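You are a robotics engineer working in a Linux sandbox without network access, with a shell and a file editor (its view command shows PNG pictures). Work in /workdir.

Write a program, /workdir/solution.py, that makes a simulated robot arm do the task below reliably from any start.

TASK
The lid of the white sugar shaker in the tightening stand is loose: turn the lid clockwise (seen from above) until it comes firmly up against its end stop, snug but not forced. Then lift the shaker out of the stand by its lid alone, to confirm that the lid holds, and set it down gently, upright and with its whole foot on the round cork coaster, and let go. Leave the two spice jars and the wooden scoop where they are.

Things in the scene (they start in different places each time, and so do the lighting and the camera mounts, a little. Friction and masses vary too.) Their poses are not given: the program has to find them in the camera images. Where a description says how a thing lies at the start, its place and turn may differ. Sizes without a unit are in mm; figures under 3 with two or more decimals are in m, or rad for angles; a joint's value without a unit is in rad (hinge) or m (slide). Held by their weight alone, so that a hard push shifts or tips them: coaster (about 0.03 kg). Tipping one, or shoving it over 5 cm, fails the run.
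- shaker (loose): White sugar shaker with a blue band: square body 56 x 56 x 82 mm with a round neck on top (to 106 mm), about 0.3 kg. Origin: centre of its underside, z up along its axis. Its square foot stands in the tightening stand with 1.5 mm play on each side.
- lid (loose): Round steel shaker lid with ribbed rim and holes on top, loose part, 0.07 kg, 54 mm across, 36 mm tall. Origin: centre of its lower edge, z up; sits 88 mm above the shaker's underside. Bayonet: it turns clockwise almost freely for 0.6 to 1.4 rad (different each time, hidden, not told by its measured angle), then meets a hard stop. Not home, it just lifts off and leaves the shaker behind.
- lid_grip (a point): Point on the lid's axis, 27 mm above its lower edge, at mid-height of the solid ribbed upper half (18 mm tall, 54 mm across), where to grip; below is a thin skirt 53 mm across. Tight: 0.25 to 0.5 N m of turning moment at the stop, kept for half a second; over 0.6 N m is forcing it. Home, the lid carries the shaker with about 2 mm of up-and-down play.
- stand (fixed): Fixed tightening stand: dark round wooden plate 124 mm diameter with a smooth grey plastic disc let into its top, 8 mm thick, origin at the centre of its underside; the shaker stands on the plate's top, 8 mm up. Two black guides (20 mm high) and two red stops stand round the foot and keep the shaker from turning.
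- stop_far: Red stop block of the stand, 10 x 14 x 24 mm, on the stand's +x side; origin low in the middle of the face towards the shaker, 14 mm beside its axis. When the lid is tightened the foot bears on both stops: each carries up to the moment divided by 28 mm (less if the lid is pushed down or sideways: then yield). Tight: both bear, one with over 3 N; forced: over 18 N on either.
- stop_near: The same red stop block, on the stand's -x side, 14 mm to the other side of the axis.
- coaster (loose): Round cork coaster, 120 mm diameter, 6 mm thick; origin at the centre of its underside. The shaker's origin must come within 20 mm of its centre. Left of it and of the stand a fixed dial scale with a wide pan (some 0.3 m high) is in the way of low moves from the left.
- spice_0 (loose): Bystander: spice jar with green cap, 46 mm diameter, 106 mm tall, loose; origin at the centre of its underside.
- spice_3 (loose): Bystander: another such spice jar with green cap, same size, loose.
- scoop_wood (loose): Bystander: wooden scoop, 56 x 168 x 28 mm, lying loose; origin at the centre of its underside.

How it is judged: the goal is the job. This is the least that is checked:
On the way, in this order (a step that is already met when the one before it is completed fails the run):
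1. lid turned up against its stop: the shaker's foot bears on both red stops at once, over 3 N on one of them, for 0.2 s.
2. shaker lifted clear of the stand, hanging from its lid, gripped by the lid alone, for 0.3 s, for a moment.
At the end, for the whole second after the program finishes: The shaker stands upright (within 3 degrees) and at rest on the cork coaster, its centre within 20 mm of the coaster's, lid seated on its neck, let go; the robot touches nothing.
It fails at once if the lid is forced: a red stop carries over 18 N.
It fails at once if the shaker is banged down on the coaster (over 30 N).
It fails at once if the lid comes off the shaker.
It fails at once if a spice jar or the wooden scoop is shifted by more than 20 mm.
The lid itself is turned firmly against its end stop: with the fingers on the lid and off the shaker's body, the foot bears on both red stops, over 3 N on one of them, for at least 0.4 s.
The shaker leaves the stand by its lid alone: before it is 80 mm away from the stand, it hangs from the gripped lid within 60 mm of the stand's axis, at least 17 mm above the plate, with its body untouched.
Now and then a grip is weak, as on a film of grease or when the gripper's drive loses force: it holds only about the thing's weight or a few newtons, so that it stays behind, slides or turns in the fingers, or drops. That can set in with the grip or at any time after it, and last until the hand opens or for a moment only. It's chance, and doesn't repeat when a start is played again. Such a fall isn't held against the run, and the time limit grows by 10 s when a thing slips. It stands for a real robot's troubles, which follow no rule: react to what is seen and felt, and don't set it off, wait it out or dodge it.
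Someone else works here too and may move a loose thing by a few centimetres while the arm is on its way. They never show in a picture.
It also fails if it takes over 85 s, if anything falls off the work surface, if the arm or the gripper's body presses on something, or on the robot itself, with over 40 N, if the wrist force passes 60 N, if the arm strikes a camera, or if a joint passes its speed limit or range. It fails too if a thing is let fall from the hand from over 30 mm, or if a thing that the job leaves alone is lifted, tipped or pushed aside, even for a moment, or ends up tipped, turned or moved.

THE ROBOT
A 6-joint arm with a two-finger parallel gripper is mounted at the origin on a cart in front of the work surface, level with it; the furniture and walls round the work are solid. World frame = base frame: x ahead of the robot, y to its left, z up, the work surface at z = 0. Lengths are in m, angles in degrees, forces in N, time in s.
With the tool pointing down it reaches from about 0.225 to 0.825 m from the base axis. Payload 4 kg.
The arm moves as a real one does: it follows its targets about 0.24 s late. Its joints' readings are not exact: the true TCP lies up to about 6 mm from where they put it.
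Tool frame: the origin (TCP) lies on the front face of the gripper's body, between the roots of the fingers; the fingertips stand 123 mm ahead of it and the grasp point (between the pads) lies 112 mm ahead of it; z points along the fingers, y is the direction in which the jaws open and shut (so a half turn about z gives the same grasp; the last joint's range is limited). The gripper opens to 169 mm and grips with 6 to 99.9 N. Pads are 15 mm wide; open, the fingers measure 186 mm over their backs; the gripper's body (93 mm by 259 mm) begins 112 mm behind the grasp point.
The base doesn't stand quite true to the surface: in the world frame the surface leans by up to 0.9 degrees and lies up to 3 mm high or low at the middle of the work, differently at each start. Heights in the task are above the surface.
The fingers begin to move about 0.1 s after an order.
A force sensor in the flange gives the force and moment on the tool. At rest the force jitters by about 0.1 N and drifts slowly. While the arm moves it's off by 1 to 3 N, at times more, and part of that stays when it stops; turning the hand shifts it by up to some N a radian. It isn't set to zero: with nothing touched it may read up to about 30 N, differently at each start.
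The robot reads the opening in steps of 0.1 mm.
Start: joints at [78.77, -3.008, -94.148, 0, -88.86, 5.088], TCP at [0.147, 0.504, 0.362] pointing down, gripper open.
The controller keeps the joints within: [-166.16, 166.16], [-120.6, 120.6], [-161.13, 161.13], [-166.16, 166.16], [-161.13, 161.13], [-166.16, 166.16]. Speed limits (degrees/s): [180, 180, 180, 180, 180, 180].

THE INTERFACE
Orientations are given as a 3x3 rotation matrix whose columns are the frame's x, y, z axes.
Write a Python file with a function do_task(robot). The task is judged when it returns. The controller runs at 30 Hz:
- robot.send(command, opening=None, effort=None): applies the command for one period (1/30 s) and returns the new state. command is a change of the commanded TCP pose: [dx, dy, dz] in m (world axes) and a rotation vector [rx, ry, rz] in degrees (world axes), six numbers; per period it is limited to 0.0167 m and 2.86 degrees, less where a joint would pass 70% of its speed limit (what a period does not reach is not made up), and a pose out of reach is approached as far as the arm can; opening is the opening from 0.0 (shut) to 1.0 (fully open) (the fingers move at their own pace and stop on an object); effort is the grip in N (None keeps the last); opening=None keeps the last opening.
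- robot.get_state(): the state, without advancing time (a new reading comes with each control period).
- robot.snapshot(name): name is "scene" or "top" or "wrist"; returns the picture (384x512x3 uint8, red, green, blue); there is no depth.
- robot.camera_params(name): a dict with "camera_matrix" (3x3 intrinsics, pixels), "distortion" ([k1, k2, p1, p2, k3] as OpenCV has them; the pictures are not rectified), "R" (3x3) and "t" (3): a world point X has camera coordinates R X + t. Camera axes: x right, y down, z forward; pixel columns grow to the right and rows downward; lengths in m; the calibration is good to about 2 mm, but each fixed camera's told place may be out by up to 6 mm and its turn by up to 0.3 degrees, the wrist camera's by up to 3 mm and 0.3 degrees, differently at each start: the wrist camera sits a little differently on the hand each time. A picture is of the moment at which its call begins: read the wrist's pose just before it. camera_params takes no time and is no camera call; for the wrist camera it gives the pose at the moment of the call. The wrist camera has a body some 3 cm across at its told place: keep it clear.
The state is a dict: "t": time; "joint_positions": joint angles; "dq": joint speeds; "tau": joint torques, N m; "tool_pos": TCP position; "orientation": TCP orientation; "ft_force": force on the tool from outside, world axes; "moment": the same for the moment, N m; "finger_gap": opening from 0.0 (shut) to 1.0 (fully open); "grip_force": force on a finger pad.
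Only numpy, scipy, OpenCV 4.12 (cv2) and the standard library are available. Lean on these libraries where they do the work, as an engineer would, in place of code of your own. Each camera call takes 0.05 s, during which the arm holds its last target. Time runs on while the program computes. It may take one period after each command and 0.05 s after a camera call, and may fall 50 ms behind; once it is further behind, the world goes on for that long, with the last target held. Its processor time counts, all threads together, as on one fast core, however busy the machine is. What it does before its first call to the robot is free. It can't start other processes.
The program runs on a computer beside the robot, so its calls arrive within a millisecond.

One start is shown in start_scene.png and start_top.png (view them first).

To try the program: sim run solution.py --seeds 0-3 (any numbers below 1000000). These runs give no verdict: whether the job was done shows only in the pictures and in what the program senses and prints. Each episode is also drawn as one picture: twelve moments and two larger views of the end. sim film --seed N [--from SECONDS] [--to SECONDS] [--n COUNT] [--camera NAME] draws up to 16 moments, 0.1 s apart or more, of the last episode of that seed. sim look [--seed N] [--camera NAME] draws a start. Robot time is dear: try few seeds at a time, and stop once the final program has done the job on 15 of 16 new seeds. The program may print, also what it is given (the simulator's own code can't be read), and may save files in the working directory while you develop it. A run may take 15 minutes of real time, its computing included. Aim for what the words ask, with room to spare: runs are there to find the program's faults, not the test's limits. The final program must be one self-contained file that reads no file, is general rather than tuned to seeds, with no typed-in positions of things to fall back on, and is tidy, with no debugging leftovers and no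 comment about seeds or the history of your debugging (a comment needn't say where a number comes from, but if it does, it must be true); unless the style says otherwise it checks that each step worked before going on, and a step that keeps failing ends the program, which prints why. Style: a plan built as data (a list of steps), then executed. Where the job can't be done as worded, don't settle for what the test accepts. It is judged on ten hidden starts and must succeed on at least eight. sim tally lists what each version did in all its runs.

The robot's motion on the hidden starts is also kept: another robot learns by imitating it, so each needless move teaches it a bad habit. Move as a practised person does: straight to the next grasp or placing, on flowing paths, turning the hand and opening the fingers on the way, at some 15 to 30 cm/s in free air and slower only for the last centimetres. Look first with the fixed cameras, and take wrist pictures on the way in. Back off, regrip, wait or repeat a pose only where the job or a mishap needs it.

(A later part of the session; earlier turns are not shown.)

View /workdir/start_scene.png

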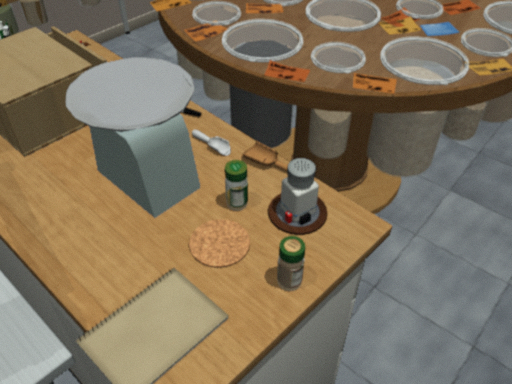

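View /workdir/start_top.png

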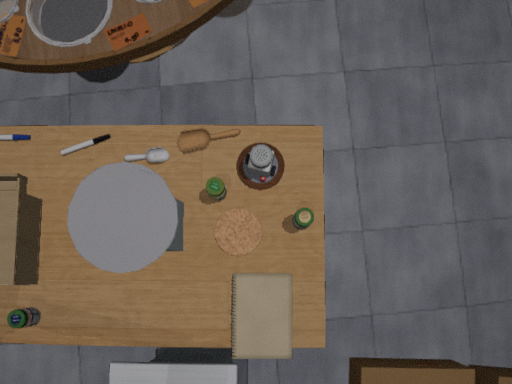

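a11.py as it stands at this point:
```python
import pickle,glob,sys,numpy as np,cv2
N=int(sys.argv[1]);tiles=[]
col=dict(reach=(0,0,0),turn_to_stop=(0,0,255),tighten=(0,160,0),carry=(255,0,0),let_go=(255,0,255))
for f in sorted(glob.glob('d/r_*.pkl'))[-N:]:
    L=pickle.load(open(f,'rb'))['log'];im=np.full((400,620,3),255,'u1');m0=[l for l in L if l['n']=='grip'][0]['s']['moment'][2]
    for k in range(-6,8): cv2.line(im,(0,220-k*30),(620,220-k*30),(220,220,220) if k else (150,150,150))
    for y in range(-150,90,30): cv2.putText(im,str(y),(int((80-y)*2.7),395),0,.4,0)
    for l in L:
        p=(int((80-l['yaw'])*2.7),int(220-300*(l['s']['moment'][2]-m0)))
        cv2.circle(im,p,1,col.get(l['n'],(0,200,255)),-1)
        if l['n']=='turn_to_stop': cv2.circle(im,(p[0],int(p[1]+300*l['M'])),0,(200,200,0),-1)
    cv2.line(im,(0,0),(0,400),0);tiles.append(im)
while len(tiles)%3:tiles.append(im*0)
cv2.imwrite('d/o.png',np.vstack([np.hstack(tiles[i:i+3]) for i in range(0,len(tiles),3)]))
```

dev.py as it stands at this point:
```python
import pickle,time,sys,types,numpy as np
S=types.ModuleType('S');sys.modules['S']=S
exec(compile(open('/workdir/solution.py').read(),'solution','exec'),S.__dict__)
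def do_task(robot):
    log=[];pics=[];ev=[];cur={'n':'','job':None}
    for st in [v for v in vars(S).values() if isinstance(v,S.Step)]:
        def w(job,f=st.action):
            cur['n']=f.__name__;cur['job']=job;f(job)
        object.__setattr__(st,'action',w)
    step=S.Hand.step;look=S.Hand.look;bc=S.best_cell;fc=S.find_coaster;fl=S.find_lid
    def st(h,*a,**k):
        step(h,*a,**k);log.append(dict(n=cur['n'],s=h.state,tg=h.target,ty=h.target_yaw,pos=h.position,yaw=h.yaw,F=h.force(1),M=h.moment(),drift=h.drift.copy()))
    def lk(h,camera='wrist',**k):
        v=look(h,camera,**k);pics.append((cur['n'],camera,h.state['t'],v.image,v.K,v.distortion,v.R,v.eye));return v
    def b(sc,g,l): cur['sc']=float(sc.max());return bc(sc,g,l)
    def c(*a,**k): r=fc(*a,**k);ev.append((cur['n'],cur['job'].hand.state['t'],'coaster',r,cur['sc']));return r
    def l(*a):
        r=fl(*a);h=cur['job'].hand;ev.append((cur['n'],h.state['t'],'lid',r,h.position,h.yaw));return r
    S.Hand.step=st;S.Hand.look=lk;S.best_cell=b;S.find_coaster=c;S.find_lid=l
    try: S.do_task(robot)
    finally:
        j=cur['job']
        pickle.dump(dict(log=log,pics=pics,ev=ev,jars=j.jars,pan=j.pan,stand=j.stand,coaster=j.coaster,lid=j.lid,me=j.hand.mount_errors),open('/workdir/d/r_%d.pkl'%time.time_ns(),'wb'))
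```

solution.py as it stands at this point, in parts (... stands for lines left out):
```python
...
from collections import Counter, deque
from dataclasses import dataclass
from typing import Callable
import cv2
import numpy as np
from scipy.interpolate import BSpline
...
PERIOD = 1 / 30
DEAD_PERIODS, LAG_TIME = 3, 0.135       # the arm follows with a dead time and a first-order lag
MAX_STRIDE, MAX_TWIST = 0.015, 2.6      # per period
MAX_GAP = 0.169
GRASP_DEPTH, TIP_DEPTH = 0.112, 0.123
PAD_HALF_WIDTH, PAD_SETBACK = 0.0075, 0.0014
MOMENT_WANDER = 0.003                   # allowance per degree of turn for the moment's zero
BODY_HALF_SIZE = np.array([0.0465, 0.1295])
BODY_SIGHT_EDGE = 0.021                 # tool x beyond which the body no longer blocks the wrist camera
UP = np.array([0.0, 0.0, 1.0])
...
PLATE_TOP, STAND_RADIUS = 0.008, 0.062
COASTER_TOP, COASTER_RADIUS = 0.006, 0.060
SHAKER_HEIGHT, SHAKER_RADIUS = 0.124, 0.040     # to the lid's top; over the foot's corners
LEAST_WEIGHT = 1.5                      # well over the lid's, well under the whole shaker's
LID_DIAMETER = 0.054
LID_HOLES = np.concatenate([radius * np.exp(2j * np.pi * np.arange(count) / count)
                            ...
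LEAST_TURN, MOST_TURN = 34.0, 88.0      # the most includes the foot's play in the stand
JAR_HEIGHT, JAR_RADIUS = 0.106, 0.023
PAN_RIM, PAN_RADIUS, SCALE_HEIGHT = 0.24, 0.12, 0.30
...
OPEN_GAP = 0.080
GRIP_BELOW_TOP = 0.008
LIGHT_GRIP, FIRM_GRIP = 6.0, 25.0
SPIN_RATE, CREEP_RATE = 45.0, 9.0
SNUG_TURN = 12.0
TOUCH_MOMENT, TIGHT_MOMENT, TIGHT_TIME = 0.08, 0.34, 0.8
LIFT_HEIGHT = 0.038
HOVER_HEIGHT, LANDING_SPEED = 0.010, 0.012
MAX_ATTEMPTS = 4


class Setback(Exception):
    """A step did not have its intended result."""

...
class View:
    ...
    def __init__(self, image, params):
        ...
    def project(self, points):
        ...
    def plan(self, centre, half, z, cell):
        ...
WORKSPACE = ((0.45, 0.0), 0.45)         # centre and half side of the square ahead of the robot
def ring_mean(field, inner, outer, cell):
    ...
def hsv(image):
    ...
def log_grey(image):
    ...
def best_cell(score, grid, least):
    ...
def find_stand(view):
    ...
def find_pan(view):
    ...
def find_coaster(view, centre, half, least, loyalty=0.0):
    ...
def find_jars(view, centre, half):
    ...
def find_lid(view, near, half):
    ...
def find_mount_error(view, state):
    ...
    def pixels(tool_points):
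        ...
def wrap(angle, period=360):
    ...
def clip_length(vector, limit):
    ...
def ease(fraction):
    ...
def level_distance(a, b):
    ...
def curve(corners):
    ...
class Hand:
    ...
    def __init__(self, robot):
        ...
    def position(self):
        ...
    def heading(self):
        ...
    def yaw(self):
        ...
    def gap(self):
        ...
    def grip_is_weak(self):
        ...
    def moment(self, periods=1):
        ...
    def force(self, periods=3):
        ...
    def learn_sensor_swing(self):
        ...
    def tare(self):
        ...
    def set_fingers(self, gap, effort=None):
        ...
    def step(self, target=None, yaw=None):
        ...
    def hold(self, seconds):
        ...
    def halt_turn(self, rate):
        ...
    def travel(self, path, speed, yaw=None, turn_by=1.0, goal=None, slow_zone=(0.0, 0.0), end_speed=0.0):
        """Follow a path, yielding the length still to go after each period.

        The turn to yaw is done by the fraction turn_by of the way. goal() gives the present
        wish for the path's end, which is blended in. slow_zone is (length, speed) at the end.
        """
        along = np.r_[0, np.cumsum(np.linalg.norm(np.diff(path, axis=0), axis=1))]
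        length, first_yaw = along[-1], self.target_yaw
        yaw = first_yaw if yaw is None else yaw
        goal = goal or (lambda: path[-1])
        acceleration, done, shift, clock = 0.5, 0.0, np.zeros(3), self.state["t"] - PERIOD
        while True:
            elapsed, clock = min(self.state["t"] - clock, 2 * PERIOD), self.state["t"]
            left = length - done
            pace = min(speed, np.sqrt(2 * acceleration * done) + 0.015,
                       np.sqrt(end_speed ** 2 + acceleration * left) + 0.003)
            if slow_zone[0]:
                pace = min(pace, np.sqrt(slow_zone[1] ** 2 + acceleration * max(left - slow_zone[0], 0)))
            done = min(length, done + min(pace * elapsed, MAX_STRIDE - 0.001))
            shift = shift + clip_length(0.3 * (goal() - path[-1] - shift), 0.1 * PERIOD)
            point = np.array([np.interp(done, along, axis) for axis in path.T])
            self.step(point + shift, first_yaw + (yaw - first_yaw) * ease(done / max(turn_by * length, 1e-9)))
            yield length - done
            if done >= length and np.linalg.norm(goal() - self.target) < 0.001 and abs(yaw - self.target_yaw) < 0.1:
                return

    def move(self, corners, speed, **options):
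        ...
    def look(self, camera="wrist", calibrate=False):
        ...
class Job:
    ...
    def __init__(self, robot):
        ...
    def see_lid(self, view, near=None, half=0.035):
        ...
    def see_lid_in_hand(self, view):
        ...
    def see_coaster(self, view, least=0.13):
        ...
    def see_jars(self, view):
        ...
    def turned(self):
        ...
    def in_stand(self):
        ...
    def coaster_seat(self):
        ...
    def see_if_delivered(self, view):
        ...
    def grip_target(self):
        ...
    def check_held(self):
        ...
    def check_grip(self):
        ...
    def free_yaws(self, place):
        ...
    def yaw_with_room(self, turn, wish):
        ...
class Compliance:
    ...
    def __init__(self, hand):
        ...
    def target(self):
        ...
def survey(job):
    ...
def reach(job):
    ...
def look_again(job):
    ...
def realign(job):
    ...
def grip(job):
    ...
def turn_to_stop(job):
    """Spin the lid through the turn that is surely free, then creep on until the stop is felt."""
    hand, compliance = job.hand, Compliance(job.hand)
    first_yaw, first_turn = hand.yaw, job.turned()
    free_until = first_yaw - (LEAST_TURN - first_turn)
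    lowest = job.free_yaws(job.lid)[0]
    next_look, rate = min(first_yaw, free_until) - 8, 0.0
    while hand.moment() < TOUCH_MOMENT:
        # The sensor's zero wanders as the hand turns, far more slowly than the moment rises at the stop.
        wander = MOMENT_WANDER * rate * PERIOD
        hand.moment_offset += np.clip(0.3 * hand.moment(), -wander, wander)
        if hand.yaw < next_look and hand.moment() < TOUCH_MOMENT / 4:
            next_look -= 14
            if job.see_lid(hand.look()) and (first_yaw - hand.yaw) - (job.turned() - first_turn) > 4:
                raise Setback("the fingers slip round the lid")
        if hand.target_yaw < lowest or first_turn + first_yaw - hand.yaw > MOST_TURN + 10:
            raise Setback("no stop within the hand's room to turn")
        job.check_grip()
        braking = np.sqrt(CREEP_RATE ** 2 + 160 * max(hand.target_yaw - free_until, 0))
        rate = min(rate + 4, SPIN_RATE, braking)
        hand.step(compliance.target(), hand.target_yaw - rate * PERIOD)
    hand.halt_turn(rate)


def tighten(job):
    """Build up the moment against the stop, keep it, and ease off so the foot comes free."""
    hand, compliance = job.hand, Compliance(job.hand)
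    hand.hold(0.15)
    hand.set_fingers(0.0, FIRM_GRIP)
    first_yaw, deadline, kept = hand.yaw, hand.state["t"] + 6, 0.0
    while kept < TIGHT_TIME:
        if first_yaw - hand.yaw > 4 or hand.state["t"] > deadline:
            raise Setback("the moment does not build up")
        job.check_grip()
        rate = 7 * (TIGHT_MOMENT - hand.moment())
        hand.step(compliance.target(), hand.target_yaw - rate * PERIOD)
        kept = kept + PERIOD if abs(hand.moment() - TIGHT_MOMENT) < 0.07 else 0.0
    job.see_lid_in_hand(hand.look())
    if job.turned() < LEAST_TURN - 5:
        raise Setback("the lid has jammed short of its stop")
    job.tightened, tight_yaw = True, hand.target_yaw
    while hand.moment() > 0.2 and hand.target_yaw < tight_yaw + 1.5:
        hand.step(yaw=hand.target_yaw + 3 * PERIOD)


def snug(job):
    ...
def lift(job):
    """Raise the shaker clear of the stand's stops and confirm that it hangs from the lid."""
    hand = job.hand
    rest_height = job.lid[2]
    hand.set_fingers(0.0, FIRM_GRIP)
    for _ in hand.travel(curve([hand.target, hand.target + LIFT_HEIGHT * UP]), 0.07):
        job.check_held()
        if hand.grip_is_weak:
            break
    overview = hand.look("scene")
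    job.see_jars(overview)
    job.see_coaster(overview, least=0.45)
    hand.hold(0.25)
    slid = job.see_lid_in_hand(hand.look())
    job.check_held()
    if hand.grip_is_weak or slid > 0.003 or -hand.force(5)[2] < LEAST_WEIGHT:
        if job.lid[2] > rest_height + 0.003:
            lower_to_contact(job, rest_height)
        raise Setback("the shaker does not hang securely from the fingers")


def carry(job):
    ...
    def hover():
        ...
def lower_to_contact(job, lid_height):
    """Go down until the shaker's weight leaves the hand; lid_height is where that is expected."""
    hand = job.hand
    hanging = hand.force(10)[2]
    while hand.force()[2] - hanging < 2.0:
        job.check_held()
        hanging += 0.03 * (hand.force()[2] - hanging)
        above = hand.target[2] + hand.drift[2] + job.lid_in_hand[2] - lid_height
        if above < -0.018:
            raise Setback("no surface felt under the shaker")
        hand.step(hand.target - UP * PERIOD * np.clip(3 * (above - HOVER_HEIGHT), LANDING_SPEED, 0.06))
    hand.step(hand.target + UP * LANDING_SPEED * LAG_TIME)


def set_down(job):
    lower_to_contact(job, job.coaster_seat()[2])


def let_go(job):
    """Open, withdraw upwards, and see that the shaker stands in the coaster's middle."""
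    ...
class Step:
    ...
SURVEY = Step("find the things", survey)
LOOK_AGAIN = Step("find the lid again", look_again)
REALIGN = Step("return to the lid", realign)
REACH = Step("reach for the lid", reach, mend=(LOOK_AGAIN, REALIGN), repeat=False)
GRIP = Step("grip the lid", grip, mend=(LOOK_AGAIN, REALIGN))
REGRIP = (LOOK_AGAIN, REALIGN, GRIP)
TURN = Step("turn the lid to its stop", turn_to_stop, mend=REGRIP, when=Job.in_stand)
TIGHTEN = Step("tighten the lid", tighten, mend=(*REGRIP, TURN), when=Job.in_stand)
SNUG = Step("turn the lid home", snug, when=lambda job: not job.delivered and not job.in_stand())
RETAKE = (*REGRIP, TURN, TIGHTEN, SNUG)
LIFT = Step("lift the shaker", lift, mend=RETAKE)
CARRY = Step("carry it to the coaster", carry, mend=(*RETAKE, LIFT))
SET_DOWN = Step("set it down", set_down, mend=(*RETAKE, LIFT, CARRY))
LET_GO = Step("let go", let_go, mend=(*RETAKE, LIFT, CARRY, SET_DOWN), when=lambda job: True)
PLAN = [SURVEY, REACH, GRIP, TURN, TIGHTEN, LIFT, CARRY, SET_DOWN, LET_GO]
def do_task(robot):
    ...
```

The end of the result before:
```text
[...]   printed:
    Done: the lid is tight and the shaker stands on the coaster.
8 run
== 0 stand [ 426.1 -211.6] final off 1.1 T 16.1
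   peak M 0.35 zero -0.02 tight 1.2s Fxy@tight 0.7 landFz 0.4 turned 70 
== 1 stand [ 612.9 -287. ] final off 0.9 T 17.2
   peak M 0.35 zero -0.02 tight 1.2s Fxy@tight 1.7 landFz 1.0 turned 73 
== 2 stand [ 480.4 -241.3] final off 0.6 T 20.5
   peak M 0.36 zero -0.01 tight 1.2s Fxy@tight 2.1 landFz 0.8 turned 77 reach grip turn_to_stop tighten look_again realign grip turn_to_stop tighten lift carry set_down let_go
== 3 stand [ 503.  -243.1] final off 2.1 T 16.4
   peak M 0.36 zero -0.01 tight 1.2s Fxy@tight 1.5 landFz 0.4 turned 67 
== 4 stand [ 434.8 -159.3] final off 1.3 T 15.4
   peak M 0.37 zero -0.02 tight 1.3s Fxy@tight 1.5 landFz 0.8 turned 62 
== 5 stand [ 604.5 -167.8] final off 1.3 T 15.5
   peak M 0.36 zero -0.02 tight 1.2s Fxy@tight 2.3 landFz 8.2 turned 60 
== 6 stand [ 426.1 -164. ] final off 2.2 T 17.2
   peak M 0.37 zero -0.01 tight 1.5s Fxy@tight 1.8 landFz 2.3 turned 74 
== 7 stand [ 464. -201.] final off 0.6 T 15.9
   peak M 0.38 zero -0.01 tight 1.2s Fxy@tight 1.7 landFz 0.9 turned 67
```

```bash
cd /workdir; python3 rep.py 8 sl 2 | head -50; python3 rep.py 8 l 5 | grep -E "set_down|let_go"|head -14; python3 a11.py 6; sim film --seed 6 --from 0 --to 21 --n 16
```

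View /workdir/d/o.png

```text
== 0 stand [ 480.4 -241.3] final off 0.6 T 20.5
  reach         t0.1 +4.4 yaw 73.8..-49.0 Mmax 0.13 Mend -0.30 Fxy 15.2 Fz -0.1..4.6 [ 480.6 -240.   141.4]
  grip          t4.6 +0.6 yaw -49.0..-48.9 Mmax 0.11 Mend -0.00 Fxy 12.9 Fz -0.5..1.7 [ 480.2 -240.2  130.2]
  turn_to_stop  t5.2 +5.2 yaw -48.9..-116.9 Mmax 0.12 Mend 0.01 Fxy 1.3 Fz -1.2..4.0 [ 479.9 -240.4  131.4]
  tighten       t10.4 +2.0 yaw -117.2..-121.6 Mmax 0.03 Mend 0.02 Fxy 1.1 Fz -0.9..-0.2 [ 480.2 -240.5  131.4]
  look_again    t12.4 +0.3 yaw -121.6..-122.0 Mmax 0.02 Mend 0.00 Fxy 1.2 Fz -0.3..0.7 [ 480.3 -240.5  131.4]
  realign       t12.8 +0.0 yaw -122.0..-122.1 Mmax 0.01 Mend 0.01 Fxy 0.6 Fz -0.0..0.1 [ 480.3 -240.5  131.4]
  grip          t12.9 +0.6 yaw -122.1..-122.1 Mmax 0.00 Mend -0.00 Fxy 1.0 Fz -0.3..0.8 [ 480.5 -241.1  131.5]
  turn_to_stop  t13.5 +0.7 yaw -122.1..-126.0 Mmax 0.17 Mend 0.17 Fxy 1.6 Fz 0.7..2.0 [ 480.6 -240.9  131.5]
  tighten       t14.2 +1.4 yaw -126.3..-126.3 Mmax 0.36 Mend 0.17 Fxy 2.1 Fz -2.5..1.9 [ 480.4 -241.1  131.6]
  lift          t15.7 +1.0 yaw -126.2..-125.5 Mmax 0.15 Mend -0.02 Fxy 2.0 Fz -5.9..-1.9 [ 480.  -240.5  168.6]
  carry         t16.7 +1.6 yaw -125.5..-122.4 Mmax 0.01 Mend -0.00 Fxy 3.9 Fz -5.0..-2.0 [ 661.9 -250.7  147.4]
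  set_down      t18.3 +1.1 yaw -122.4..-122.5 Mmax 0.03 Mend -0.02 Fxy 1.1 Fz -4.0..-0.0 [ 666.1 -252.2  129.4]
  let_go        t19.4 +1.1 yaw -122.5..-122.5 Mmax 0.00 Mend -0.00 Fxy 1.4 Fz -1.4..0.8 [ 666.  -251.9  194.9]
    turn_to_stop 10.12 [ 478.1 -240.2  128.6] [ 480.  -240.4  131.4] -116.97 -115.08 [ 0.3  0.4 -0.3] 0.003 53.0 6.0
    turn_to_stop 10.15 [ 478.1 -240.2  128.6] [ 480.  -240.4  131.4] -117.27 -115.38 [ 0.7  0.3 -0.2] 0.002 53.0 6.0
    turn_to_stop 10.18 [ 478.1 -240.2  128.6] [ 480.  -240.4  131.4] -117.57 -115.68 [ 0.4  0.2 -0.3] 0.007 53.0 6.0
    turn_to_stop 10.22 [ 478.1 -240.2  128.6] [ 480.  -240.4  131.4] -117.87 -115.98 [ 0.8 -0.1 -0.1] -0.003 53.0 6.0
    turn_to_stop 10.25 [ 478.1 -240.2  128.6] [ 480.  -240.4  131.4] -118.17 -116.25 [ 0.4 -0.3 -0.5] 0.000 53.0 6.0
    turn_to_stop 10.28 [ 478.1 -240.2  128.6] [ 480.  -240.4  131.4] -118.47 -116.45 [ 0.4 -0.6 -0.4] -0.002 53.0 6.0
    turn_to_stop 10.32 [ 478.1 -240.2  128.6] [ 479.9 -240.4  131.4] -118.77 -116.56 [ 0.  -0.7 -0.4] 0.120 53.0 6.0
    turn_to_stop 10.35 [ 478.1 -240.2  128.6] [ 479.9 -240.4  131.4] -117.55 -116.91 [-0.1 -0.3 -0.8] 0.006 53.0 6.0
    tighten 10.38 [ 478.1 -240.2  128.6] [ 479.9 -240.4  131.4] -117.55 -117.18 [-0.2 -0.8 -0.9] 0.015 53.0 6.0
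    tighten 10.42 [ 478.1 -240.2  128.6] [ 479.9 -240.4  131.4] -117.55 -117.36 [-0.2 -0.7 -0.4] 0.021 53.0 6.0
    tighten 10.45 [ 478.1 -240.2  128.6] [ 479.9 -240.4  131.4] -117.55 -117.47 [-0.1 -0.4 -0.6] 0.020 53.0 6.0
    tighten 10.48 [ 478.1 -240.2  128.6] [ 479.9 -240.4  131.4] -117.55 -117.55 [ 0.2 -0.2 -0.5] 0.007 53.0 6.0
    tighten 10.52 [ 478.1 -240.2  128.6] [ 480.  -240.4  131.4] -117.63 -117.59 [ 0.3 -0.3 -0.2] 0.012 52.7 25.0
    tighten 10.55 [ 478.1 -240.2  128.6] [ 480.  -240.5  131.4] -117.71 -117.63 [ 0.1 -0.4 -0.5] 0.018 52.7 25.0
    tighten 10.58 [ 478.1 -240.2  128.6] [ 480.  -240.5  131.4] -117.78 -117.66 [ 0.1 -0.5 -0.4] 0.017 52.7 25.0
    tighten 10.62 [ 478.1 -240.2  128.6] [ 480.1 -240.5  131.4] -117.86 -117.69 [ 0.2 -0.5 -0.4] 0.019 52.7 25.0
    tighten 10.65 [ 478.1 -240.2  128.6] [ 480.1 -240.5  131.3] -117.93 -117.73 [ 0.1 -0.7 -0.6] 0.015 52.7 25.0
    tighten 10.68 [ 478.1 -240.2  128.6] [ 480.1 -240.5  131.4] -118.01 -117.77 [-0.1 -0.5 -0.6] 0.031 52.7 25.0
    tighten 10.72 [ 478.1 -240.2  128.6] [ 480.1 -240.5  131.4] -118.08 -117.82 [-0.2 -0.6 -0.2] 0.027 52.7 25.0
    tighten 10.75 [ 478.1 -240.2  128.6] [ 480.1 -240.5  131.4] -118.15 -117.87 [-0.4 -0.7 -0.4] 0.019 52.7 25.0
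    tighten 10.78 [ 478.1 -240.2  128.6] [ 480.2 -240.5  131.4] -118.23 -117.93 [-0.2 -0.5 -0.3] 0.031 52.7 25.0
    tighten 10.88 [ 478.1 -240.2  128.6] [ 480.2 -240.5  131.4] -118.44 -118.12 [-0.1 -0.3 -0.6] 0.020 52.7 25.0
    tighten 10.98 [ 478.1 -240.2  128.6] [ 480.2 -240.5  131.4] -118.66 -118.33 [-0.6 -0.4 -0.5] 0.027 52.7 25.0
    tighten 11.08 [ 478.1 -240.2  128.6] [ 480.2 -240.5  131.4] -118.88 -118.54 [-0.  -0.6 -0.3] 0.020 52.7 25.0
    tighten 11.18 [ 478.1 -240.2  128.6] [ 480.2 -240.5  131.4] -119.10 -118.76 [ 0.  -0.7 -0.8] 0.016 52.7 25.0
    tighten 11.28 [ 478.1 -240.2  128.6] [ 480.2 -240.5  131.4] -119.33 -118.98 [-0.1 -0.6 -0.4] 0.010 52.7 25.0
    tighten 11.38 [ 478.1 -240.2  128.6] [ 480.2 -240.5  131.4] -119.56 -119.20 [ 0.1 -0.5 -0.3] 0.012 52.7 25.0
    tighten 11.48 [ 478.1 -240.2  128.6] [ 480.2 -240.5  131.4] -119.79 -119.43 [ 0.2 -0.7 -0.3] 0.019 52.7 25.0
    tighten 11.58 [ 478.1 -240.2  128.6] [ 480.2 -240.5  131.4] -120.02 -119.66 [ 0.5 -0.8 -0.5] 0.011 52.7 25.0
    tighten 11.68 [ 478.1 -240.2  128.6] [ 480.2 -240.5  131.4] -120.25 -119.89 [ 0.4 -0.6 -0.6] 0.015 52.7 25.0
    tighten 11.78 [ 478.1 -240.2  128.6] [ 480.2 -240.5  131.4] -120.49 -120.12 [ 0.4 -0.5 -0.3] 0.001 52.7 25.0
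    tighten 11.88 [ 478.1 -240.2  128.6] [ 480.2 -240.5  131.4] -120.72 -120.35 [ 0.  -0.4 -0.3] 0.012 52.7 25.0
    tighten 11.98 [ 478.1 -240.2  128.6] [ 480.2 -240.5  131.4] -120.95 -120.58 [-0.  -0.5 -0.5] 0.019 52.7 25.0
    tighten 12.08 [ 478.1 -240.2  128.6] [ 480.2 -240.5  131.4] -121.18 -120.81 [-0.1 -0.4 -0.5] 0.011 52.7 25.0
    tighten 12.18 [ 478.1 -240.2  128.6] [ 480.2 -240.5  131.4] -121.41 -121.04 [ 0.1 -0.5 -0.6] 0.020 52.7 25.0
    tighten 12.28 [ 478.1 -240.2  128.6] [ 480.2 -240.5  131.4] -121.63 -121.27 [-0.  -0.8 -0.9] 0.017 52.7 25.0
    set_down 13.38 [ 453.8 -188.3  133.8] [ 458.1 -189.5  141.4] -81.39 -81.60 [ 0.   0.1 -3.8] -0.020 53.0 25.0
    set_down 13.48 [ 453.8 -188.3  132.6] [ 456.9 -189.4  137.7] -81.39 -81.56 [ 0.  -0.1 -3.2] -0.021 53.0 25.0
    set_down 13.58 [ 453.8 -188.3  131.4] [ 456.4 -189.3  135.3] -81.39 -81.53 [-0.1  0.2 -3.4] -0.011 53.0 25.0
    set_down 13.68 [ 453.8 -188.3  130.2] [ 456.1 -189.3  133.7] -81.39 -81.52 [ 0.1  0.  -2.5] -0.010 53.0 25.0
    set_down 13.78 [ 453.8 -188.3  129. ] [ 456.1 -189.3  132.5] -81.39 -81.51 [ 0.5  0.2 -2.9] -0.015 53.0 25.0
    set_down 13.88 [ 453.8 -188.3  127.8] [ 456.  -189.3  131.5] -81.39 -81.51 [ 0.   0.2 -3. ] -0.019 53.0 25.0
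    set_down 13.98 [ 453.8 -188.3  126.6] [ 456.1 -189.4  130.5] -81.39 -81.52 [ 0.1  0.1 -2.8] -0.004 53.0 25.0
    set_down 14.08 [ 453.8 -188.3  125.4] [ 456.  -189.4  129.2] -81.39 -81.51 [-0.1 -0.1 -2.8] -0.011 53.0 25.0
    set_down 14.18 [ 453.8 -188.3  124.2] [ 456.  -189.4  127.8] -81.39 -81.50 [ 0.4 -0.2 -1.6] -0.018 53.0 25.0
    set_down 14.28 [ 453.8 -188.3  123. ] [ 456.2 -189.6  126.8] -81.39 -81.52 [ 0.3 -0.1 -0.9] -0.010 53.0 25.0
    set_down 14.38 [ 453.8 -188.3  121.8] [ 456.2 -189.7  125.7] -81.39 -81.52 [0.6 0.4 4.1] -0.018 53.0 25.0
    let_go 14.48 [ 453.8 -188.3  123.4] [ 456.2 -189.7  125.6] -81.39 -81.51 [-0.9  0.8  8.1] -0.021 53.0 25.0
    let_go 14.58 [ 453.8 -188.3  123.4] [ 456.7 -189.8  124.6] -81.39 -81.51 [ 0.9  0.1 -1.1] -0.022 61.5 0.0
    let_go 14.68 [ 453.8 -188.3  125.1] [ 456.4 -189.7  123.8] -81.39 -81.51 [ 0.7 -0.1 -0.9] -0.020 77.2 0.0
picture: /workdir/pics/part_0_6.png
```

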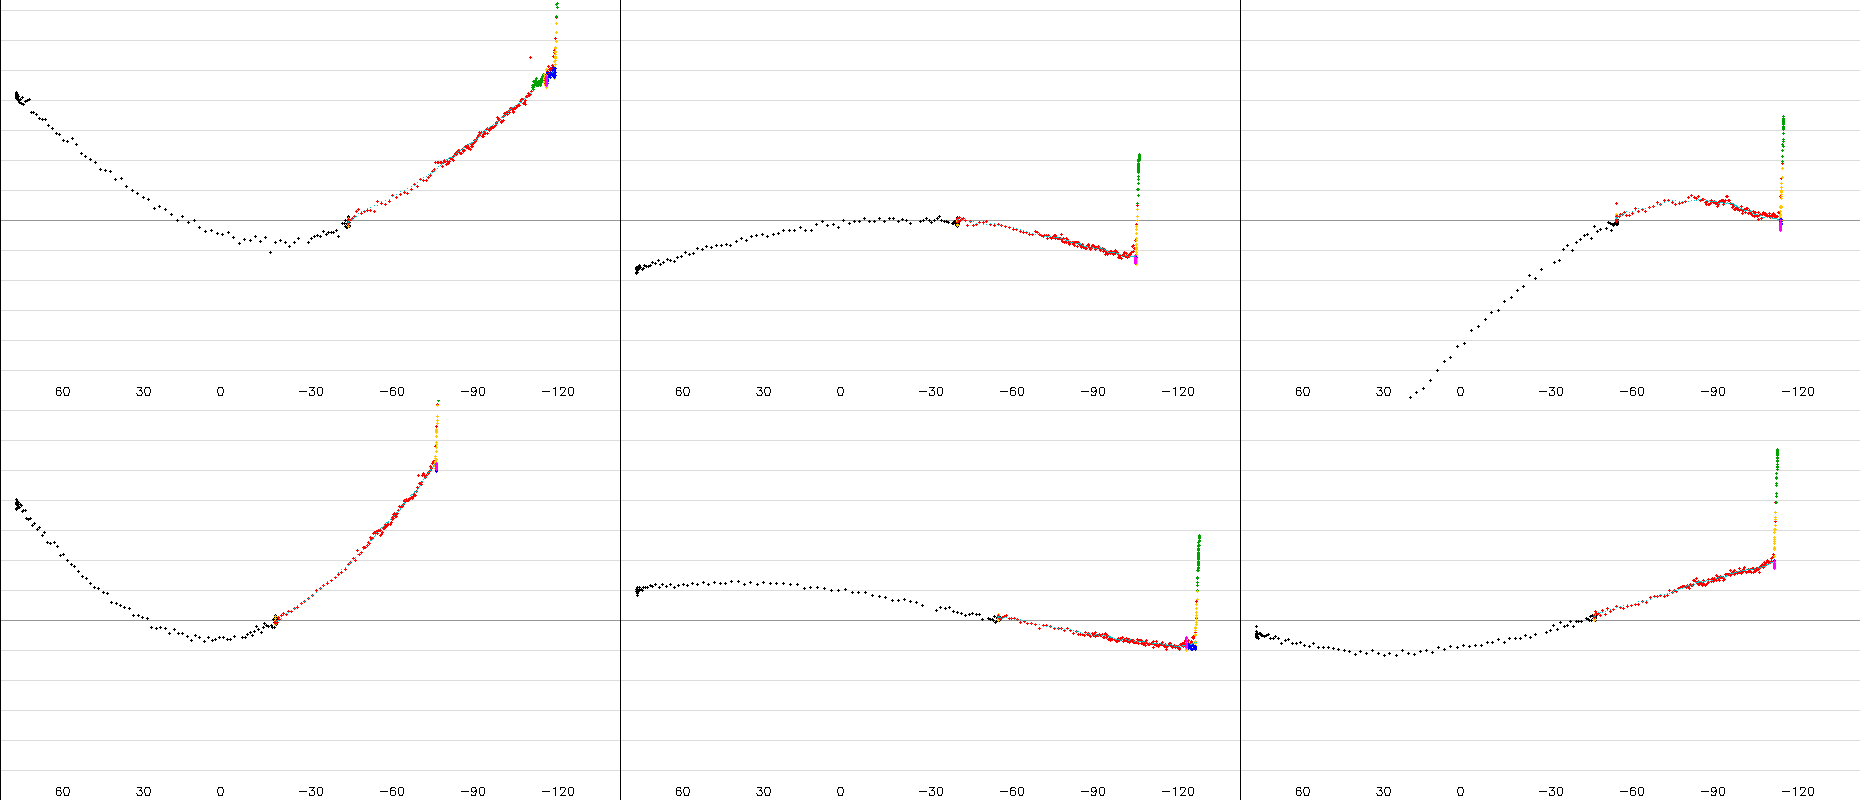

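```bash
cd /workdir; python3 - <<'E'
s=open('solution.py').read()
def rep(a,b):
    global s
    assert s.count(a)==1,a
    s=s.replace(a,b)
def block(a,b,new):
    global s
    i=s.index(a);j=s.index(b,i);s=s[:i]+new+s[j:]
rep('''    while hand.moment() < TOUCH_MOMENT:
''','''    while True:
        if hand.moment() > TOUCH_MOMENT:
            hand.halt_turn(rate)
            hand.hold(0.1)
            if hand.moment(2) > TOUCH_MOMENT:
                return
            rate = 0.0
''')
rep('''rate * PERIOD)
    hand.halt_turn(rate)
''','''rate * PERIOD)
''')
rep("    hand.hold(0.15)\n    hand.set_fingers(0.0, FIRM","    hand.set_fingers(0.0, FIRM")
block("    while hand.force()[2] - hanging < 2.0:","def set_down",'''    while True:
        job.check_held()
        if hand.force()[2] - hanging > LANDING_FORCE:
            hand.step(hand.target + UP * LANDING_SPEED * LAG_TIME)
            hand.hold(0.1)
            if hand.force()[2] - hanging > LANDING_FORCE:
                return
        hanging += 0.01 * (hand.force()[2] - hanging)
        above = hand.target[2] + hand.drift[2] + job.lid_in_hand[2] - lid_height
        if above < -0.018:
            raise Setback("no surface felt under the shaker")
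        hand.step(hand.target - UP * PERIOD * np.clip(3 * (above - HOVER_HEIGHT), LANDING_SPEED, 0.06))


''')
rep("HOVER_HEIGHT, LANDING_SPEED = 0.010, 0.012","HOVER_HEIGHT, LANDING_SPEED, LANDING_FORCE = 0.010, 0.012, 1.9")
open('solution.py','w').write(s)
E
cat > mkinj.py <<'E'
import sys
s=open('dev.py').read()
step,delay=sys.argv[2],float(sys.argv[3])
s=s.replace("    try: S.do_task(robot)",f'''    class W:
        t0=None;done=False
        def __getattr__(s,n): return getattr(robot,n)
        def send(s,c,o=None,e=None):
            t=robot.get_state()['t']
            if cur['n']=={step!r} and s.t0 is None: s.t0=t
            if s.t0 is not None and {delay}<t-s.t0<{delay}+.25 and o==0: o=.335
            return robot.send(c,o,e)
    try: S.do_task(W())''')
open(sys.argv[1],'w').write(s)
E
python3 mkinj.py inj1.py lift 0.45; python3 mkinj.py inj2.py carry 0.35; python3 mkinj.py inj3.py carry 0.65; python3 mkinj.py inj4.py carry 1.0
for i in 1 2 3 4; do sim run inj$i.py --seeds $((i+14)) | grep -v '^1 run'; done; python3 rep.py 4 sc
```

View /workdir/pics/part_0_6.png

```text
seed 15: ran (24.67 s, 0.05 s of it while the program computed)
  peaks (forces smoothed over 0.04 s; joint_speed as a share of its limit): {'wrist_N': 6.05, 'joint_speed': 0.27}
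  printed:
    Setback while trying to lift the shaker: the lid is not between the fingers.
    Done: the lid is tight and the shaker stands on the coaster.
seed 15 drawn, picture: /workdir/pics/film_40_15.png
seed 16: ran (21.18 s, 0.05 s of it while the program computed)
  peaks (forces smoothed over 0.04 s; joint_speed as a share of its limit): {'wrist_N': 5.38, 'joint_speed': 0.25}; upsets: ['coaster was moved 20 mm at 4.2 s']
  printed:
    Setback while trying to turn the lid to its stop: the fingers slip round the lid.
    Setback while trying to carry it to the coaster: the lid is not between the fingers.
    Setback while trying to find the lid again: cannot see the lid of an upright shaker.
    Setback while trying to find the lid again: cannot see the lid of an upright shaker.
    Setback while trying to find the lid again: cannot see the lid of an upright shaker.
    Giving up: cannot find the lid again: cannot see the lid of an upright shaker.
seed 16 drawn, picture: /workdir/pics/film_41_16.png
seed 17: ran (25.8 s, 0.05 s of it while the program computed)
  peaks (forces smoothed over 0.04 s; joint_speed as a share of its limit): {'wrist_N': 5.59, 'joint_speed': 0.27}
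  printed:
    Setback while trying to turn the lid to its stop: the grip has lost its force.
    Setback while trying to carry it to the coaster: the lid is not between the fingers.
    Setback while trying to lift the shaker: the shaker does not hang securely from the fingers.
    Done: the lid is tight and the shaker stands on the coaster.
seed 17 drawn, picture: /workdir/pics/film_42_17.png
seed 18: ran (31.12 s, 0.05 s of it while the program computed)
  peaks (forces smoothed over 0.04 s; joint_speed as a share of its limit): {'wrist_N': 5.38, 'joint_speed': 0.28}; upsets: ['coaster was moved 35 mm at 11.5 s']
  printed:
    Setback while trying to carry it to the coaster: the lid is not between the fingers.
    Setback while trying to grip the lid: the fingers are not round the lid.
    Setback while trying to let go: the shaker does not stand in the middle of the coaster.
    Done: the lid is tight and the shaker stands on the coaster.
seed 18 drawn, picture: /workdir/pics/film_43_18.png
== 0 stand [ 489.1 -183.7] final off 1.6 T 23.3
  reach         t0.2 +4.2 yaw 73.7..-46.9 Mmax 0.10 Mend -0.15 Fxy 9.4 Fz 2.7..6.5 [ 489.6 -181.7  132.8]
  grip          t4.5 +0.6 yaw -46.9..-46.8 Mmax 0.01 Mend 0.01 Fxy 4.7 Fz -0.2..5.0 [ 489.4 -181.6  122.7]
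  turn_to_stop  t5.1 +5.1 yaw -46.8..-113.6 Mmax 0.28 Mend 0.28 Fxy 1.2 Fz -1.3..3.3 [ 489.3 -182.   123.7]
  tighten       t10.2 +1.2 yaw -113.6..-113.3 Mmax 0.35 Mend 0.20 Fxy 1.1 Fz -2.2..-0.5 [ 489.4 -182.   123.8]
  lift          t11.4 +0.9 yaw -113.2..-112.7 Mmax 0.18 Mend -0.00 Fxy 1.0 Fz -6.2..0.9 [ 490.  -182.3  160.8]
  look_again    t12.4 +0.3 yaw -112.7..-112.7 Mmax 0.01 Mend -0.00 Fxy 0.9 Fz -0.1..0.4 [ 489.4 -182.2  161.5]
  realign       t12.8 +0.6 yaw -112.7..-107.7 Mmax 0.00 Mend -0.02 Fxy 1.2 Fz -0.1..1.5 [ 488.3 -186.3  136.4]
  grip          t13.4 +0.6 yaw -107.3..-106.1 Mmax 0.02 Mend 0.00 Fxy 0.8 Fz -0.9..0.4 [ 487.4 -188.3  125.7]
  turn_to_stop  t14.1 +2.9 yaw -106.1..-129.8 Mmax 0.22 Mend 0.22 Fxy 2.4 Fz -1.2..2.5 [ 487.4 -187.6  126.7]
  tighten       t17.0 +1.4 yaw -129.8..-129.7 Mmax 0.35 Mend 0.20 Fxy 1.5 Fz -2.6..2.0 [ 487.6 -187.6  126.6]
  lift          t18.5 +0.9 yaw -129.6..-129.1 Mmax 0.17 Mend -0.04 Fxy 2.0 Fz -6.4..2.3 [ 488.2 -188.   162.7]
  carry         t19.5 +1.7 yaw -129.1..-128.4 Mmax -0.02 Mend -0.03 Fxy 2.7 Fz -5.2..-3.0 [ 651.8 -283.3  137.3]
  set_down      t21.2 +1.0 yaw -128.4..-128.4 Mmax -0.01 Mend -0.04 Fxy 1.2 Fz -4.5..-0.1 [ 653.1 -287.2  124.2]
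  let_go        t22.2 +1.1 yaw -128.4..-128.4 Mmax -0.01 Mend -0.04 Fxy 1.3 Fz -2.1..0.6 [ 653.  -287.   187.2]
   peak M 0.39 zero -0.04 tight 2.5s Fxy@tight 1.5 landFz 0.6 turned 83 reach grip turn_to_stop tighten lift look_again realign grip turn_to_stop tighten lift carry set_down let_go
== 1 stand [ 623.5 -260.4] final off 175.9 T 19.8
  reach         t0.2 +4.7 yaw 73.7..-24.9 Mmax 0.14 Mend 0.01 Fxy 6.3 Fz 4.8..8.5 [ 624.3 -258.3  138.9]
  grip          t4.9 +0.6 yaw -24.9..-24.9 Mmax 0.01 Mend 0.00 Fxy 5.6 Fz 0.1..6.6 [ 623.9 -259.1  129.2]
  turn_to_stop  t5.5 +5.4 yaw -24.9..-95.1 Mmax 0.05 Mend -0.01 Fxy 1.3 Fz -0.8..1.1 [ 623.5 -259.3  128.7]
  look_again    t11.0 +0.3 yaw -95.8..-97.0 Mmax -0.01 Mend -0.05 Fxy 0.9 Fz -0.6..-0.0 [ 623.7 -259.4  129. ]
  realign       t11.4 +0.0 yaw -97.0..-97.1 Mmax -0.04 Mend -0.04 Fxy 1.1 Fz -0.7..-0.4 [ 623.7 -259.5  129.1]
  grip          t11.5 +0.6 yaw -97.1..-97.1 Mmax 0.02 Mend 0.02 Fxy 1.1 Fz -0.5..0.7 [ 623.9 -260.1  129.2]
  turn_to_stop  t12.1 +0.4 yaw -97.1..-98.1 Mmax 0.21 Mend 0.21 Fxy 0.9 Fz 0.0..0.7 [ 623.9 -260.   129.2]
  tighten       t12.5 +1.8 yaw -98.1..-98.1 Mmax 0.36 Mend 0.20 Fxy 2.1 Fz -0.4..0.6 [ 623.9 -260.3  129.3]
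  lift          t14.3 +0.9 yaw -98.0..-97.5 Mmax 0.18 Mend -0.00 Fxy 1.8 Fz -6.0..0.2 [ 623.5 -261.2  166. ]
  carry         t15.3 +0.8 yaw -97.4..-97.3 Mmax 0.02 Mend -0.01 Fxy 3.4 Fz -5.2..0.9 [ 549.5 -223.5  171. ]
  look_again    t16.1 +3.7 yaw -97.3..-97.4 Mmax 0.01 Mend -0.00 Fxy 1.7 Fz -1.2..0.9 [ 521.1 -204.9  229.9]
   peak M 0.35 zero 0.00 tight 1.3s Fxy@tight 2.1 landFz 0.0 turned 73 reach grip turn_to_stop look_again realign grip turn_to_stop tighten lift carry look_again
== 2 stand [ 487.7 -196. ] final off 1.1 T 24.4
  reach         t0.2 +4.2 yaw 73.6..-47.7 Mmax 0.53 Mend 0.24 Fxy 15.9 Fz -5.7..-2.3 [ 486.7 -194.2  138.5]
  grip          t4.5 +0.6 yaw -47.7..-47.6 Mmax 0.06 Mend -0.01 Fxy 13.0 Fz -4.5..0.8 [ 486.6 -194.1  127.2]
  turn_to_stop  t5.1 +0.4 yaw -47.6..-50.7 Mmax 0.01 Mend 0.00 Fxy 0.6 Fz -0.3..1.1 [ 486.6 -194.1  126.9]
  look_again    t5.5 +0.3 yaw -51.6..-57.1 Mmax 0.00 Mend -0.02 Fxy 0.8 Fz -0.0..0.6 [ 486.6 -194.1  126.9]
  realign       t5.8 +0.0 yaw -57.5..-57.6 Mmax -0.02 Mend -0.02 Fxy 1.0 Fz 0.2..0.5 [ 486.6 -194.1  126.9]
  grip          t5.9 +0.6 yaw -57.7..-57.9 Mmax 0.01 Mend 0.01 Fxy 1.4 Fz -1.2..0.8 [ 487.4 -195.8  126.6]
  turn_to_stop  t6.5 +3.9 yaw -57.9..-116.0 Mmax 0.26 Mend 0.26 Fxy 1.7 Fz -1.9..-0.1 [ 487.1 -195.8  126.9]
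  tighten       t10.5 +1.2 yaw -116.0..-115.6 Mmax 0.35 Mend 0.17 Fxy 2.6 Fz -0.7..1.0 [ 487.9 -195.7  126.9]
  lift          t11.8 +0.9 yaw -115.5..-114.9 Mmax 0.14 Mend -0.00 Fxy 1.6 Fz -6.2..0.2 [ 488.1 -195.6  163.6]
  carry         t12.8 +1.0 yaw -114.9..-114.9 Mmax -0.00 Mend -0.01 Fxy 2.4 Fz -5.8..0.8 [ 611.  -219.3  160.8]
  look_again    t13.9 +0.3 yaw -114.9..-114.9 Mmax -0.01 Mend -0.02 Fxy 1.1 Fz -1.2..-0.3 [ 624.6 -222.   146.2]
  realign       t14.3 +1.2 yaw -114.9..-114.9 Mmax -0.00 Mend -0.02 Fxy 2.5 Fz -1.9..1.2 [ 586.1 -222.3  139.5]
  grip          t15.5 +0.6 yaw -114.9..-114.9 Mmax 0.01 Mend 0.01 Fxy 0.7 Fz -0.5..1.1 [ 586.2 -222.4  128.5]
  snug          t16.1 +1.4 yaw -114.9..-125.5 Mmax 0.01 Mend -0.01 Fxy 0.8 Fz -0.3..1.2 [ 585.6 -222.3  128.2]
  lift          t17.5 +0.3 yaw -125.9..-126.0 Mmax -0.00 Mend -0.01 Fxy 0.9 Fz -0.0..0.4 [ 585.4 -222.2  128.2]
  look_again    t17.9 +0.3 yaw -126.0..-126.0 Mmax -0.00 Mend -0.01 Fxy 0.8 Fz -0.3..0.1 [ 585.3 -222.2  128.2]
  realign       t18.3 +0.1 yaw -126.0..-125.9 Mmax -0.01 Mend -0.05 Fxy 0.5 Fz -0.0..0.1 [ 585.3 -222.1  128.2]
  grip          t18.4 +0.6 yaw -125.2..-119.7 Mmax 0.00 Mend -0.00 Fxy 0.6 Fz -0.1..0.6 [ 585.3 -222.1  128.2]
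  snug          t19.0 +1.3 yaw -119.6..-129.8 Mmax 0.04 Mend 0.01 Fxy 0.9 Fz -2.0..-0.3 [ 585.8 -222.2  128.7]
  lift          t20.4 +0.9 yaw -130.2..-130.3 Mmax 0.02 Mend -0.01 Fxy 1.3 Fz -5.8..-0.8 [ 585.9 -222.1  165.4]
  carry         t21.4 +0.8 yaw -130.3..-125.2 Mmax 0.03 Mend -0.01 Fxy 3.1 Fz -5.8..-3.8 [ 624.9 -222.4  147.9]
  set_down      t22.3 +1.1 yaw -125.1..-124.9 Mmax 0.02 Mend 0.00 Fxy 1.0 Fz -4.7..-0.4 [ 626.8 -222.3  129.5]
  let_go        t23.4 +1.1 yaw -124.9..-124.9 Mmax 0.02 Mend 0.01 Fxy 1.5 Fz -1.7..0.0 [ 626.6 -222.2  191.7]
   peak M 0.36 zero -0.01 tight 1.1s Fxy@tight 2.6 landFz 0.0 turned 68 reach grip turn_to_stop look_again realign grip turn_to_stop tighten lift carry look_again realign grip snug lift look_again realign grip snug lift carry set_down let_go
== 3 stand [ 441.2 -177.4] final off 0.4 T 29.8
  reach         t0.2 +4.1 yaw 73.7..-56.7 Mmax 0.34 Mend -0.01 Fxy 11.1 Fz -1.0..3.3 [ 441.9 -175.9  137.1]
  grip          t4.3 +0.6 yaw -56.7..-56.7 Mmax 0.01 Mend 0.01 Fxy 11.1 Fz -0.1..0.9 [ 441.8 -175.7  126.2]
  turn_to_stop  t5.0 +3.6 yaw -56.7..-108.1 Mmax 0.27 Mend 0.27 Fxy 1.2 Fz -1.0..2.1 [ 441.6 -176.   127.2]
  tighten       t8.7 +1.2 yaw -108.1..-107.8 Mmax 0.35 Mend 0.19 Fxy 1.4 Fz -2.1..-0.7 [ 441.6 -176.1  127.3]
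  lift          t9.9 +1.0 yaw -107.7..-107.1 Mmax 0.17 Mend 0.00 Fxy 1.6 Fz -5.7..-1.2 [ 442.  -176.2  163.8]
  carry         t11.0 +1.4 yaw -107.1..-107.0 Mmax 0.01 Mend 0.00 Fxy 2.7 Fz -5.8..0.8 [ 651.6 -206.9  158.5]
  look_again    t12.4 +1.4 yaw -107.1..-107.1 Mmax 0.01 Mend -0.01 Fxy 1.3 Fz -1.5..0.9 [ 671.2 -207.5  223.9]
  realign       t13.9 +1.8 yaw -107.1..-107.1 Mmax 0.01 Mend 0.00 Fxy 1.8 Fz -1.3..1.3 [ 583.1 -210.   127.3]
  grip          t15.8 +0.2 yaw -107.1..-107.1 Mmax 0.00 Mend -0.01 Fxy 1.0 Fz -0.7..0.6 [ 583.  -209.9  119.3]
  look_again    t16.1 +0.3 yaw -107.1..-107.1 Mmax -0.00 Mend -0.01 Fxy 1.0 Fz 0.4..0.8 [ 583.  -209.9  117.9]
  realign       t16.4 +0.2 yaw -107.1..-107.1 Mmax -0.00 Mend -0.02 Fxy 0.9 Fz -0.4..0.6 [ 582.  -210.7  119.3]
  grip          t16.7 +0.6 yaw -107.1..-107.1 Mmax 0.01 Mend 0.01 Fxy 3.9 Fz -1.0..0.4 [ 583.5 -213.1  127.4]
  snug          t17.3 +1.4 yaw -107.1..-117.6 Mmax 0.02 Mend -0.00 Fxy 0.8 Fz -1.2..-0.4 [ 583.7 -213.2  128.2]
  lift          t18.8 +0.9 yaw -118.1..-118.2 Mmax 0.02 Mend -0.01 Fxy 1.0 Fz -4.9..-1.1 [ 583.8 -213.3  164.9]
  carry         t19.8 +1.1 yaw -118.2..-118.2 Mmax 0.01 Mend -0.02 Fxy 2.8 Fz -4.8..-3.1 [ 669.6 -210.   143.8]
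  set_down      t20.9 +0.6 yaw -118.2..-118.4 Mmax 0.01 Mend -0.01 Fxy 1.0 Fz -4.7..-0.3 [ 671.8 -208.8  134.4]
  let_go        t21.5 +1.0 yaw -118.4..-118.2 Mmax 0.02 Mend 0.02 Fxy 1.5 Fz -2.2..0.9 [ 671.1 -208.7  189.7]
  look_again    t22.6 +0.3 yaw -118.2..-118.2 Mmax -0.00 Mend -0.01 Fxy 0.3 Fz -0.7..0.0 [ 670.9 -208.5  195.2]
  realign       t23.0 +1.1 yaw -118.2..-104.6 Mmax 0.01 Mend -0.00 Fxy 2.0 Fz -1.6..1.6 [ 693.  -212.1  142.2]
  grip          t24.1 +0.6 yaw -104.4..-103.7 Mmax 0.02 Mend -0.01 Fxy 0.6 Fz -0.3..0.6 [ 692.7 -212.1  131.2]
  snug          t24.7 +1.4 yaw -103.7..-114.2 Mmax 0.06 Mend 0.06 Fxy 1.4 Fz 0.6..4.4 [ 692.8 -212.1  131.1]
  lift          t26.2 +0.9 yaw -114.7..-114.8 Mmax 0.06 Mend -0.00 Fxy 1.6 Fz -5.5..5.4 [ 692.6 -211.9  167.3]
  carry         t27.2 +0.7 yaw -114.8..-114.8 Mmax 0.01 Mend 0.00 Fxy 1.9 Fz -5.9..-3.1 [ 669.4 -206.4  144.8]
  set_down      t27.9 +0.8 yaw -114.8..-114.8 Mmax 0.01 Mend -0.01 Fxy 1.1 Fz -5.2..-0.9 [ 668.7 -205.9  131.7]
  let_go        t28.7 +1.0 yaw -114.8..-114.8 Mmax 0.01 Mend -0.01 Fxy 1.2 Fz -2.3..0.6 [ 668.4 -205.8  188.5]
   peak M 0.35 zero -0.01 tight 1.2s Fxy@tight 1.4 landFz 0.9 turned 51 reach grip turn_to_stop tighten lift carry look_again realign grip look_again realign grip snug lift carry set_down let_go look_again realign grip snug lift carry set_down let_go
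```

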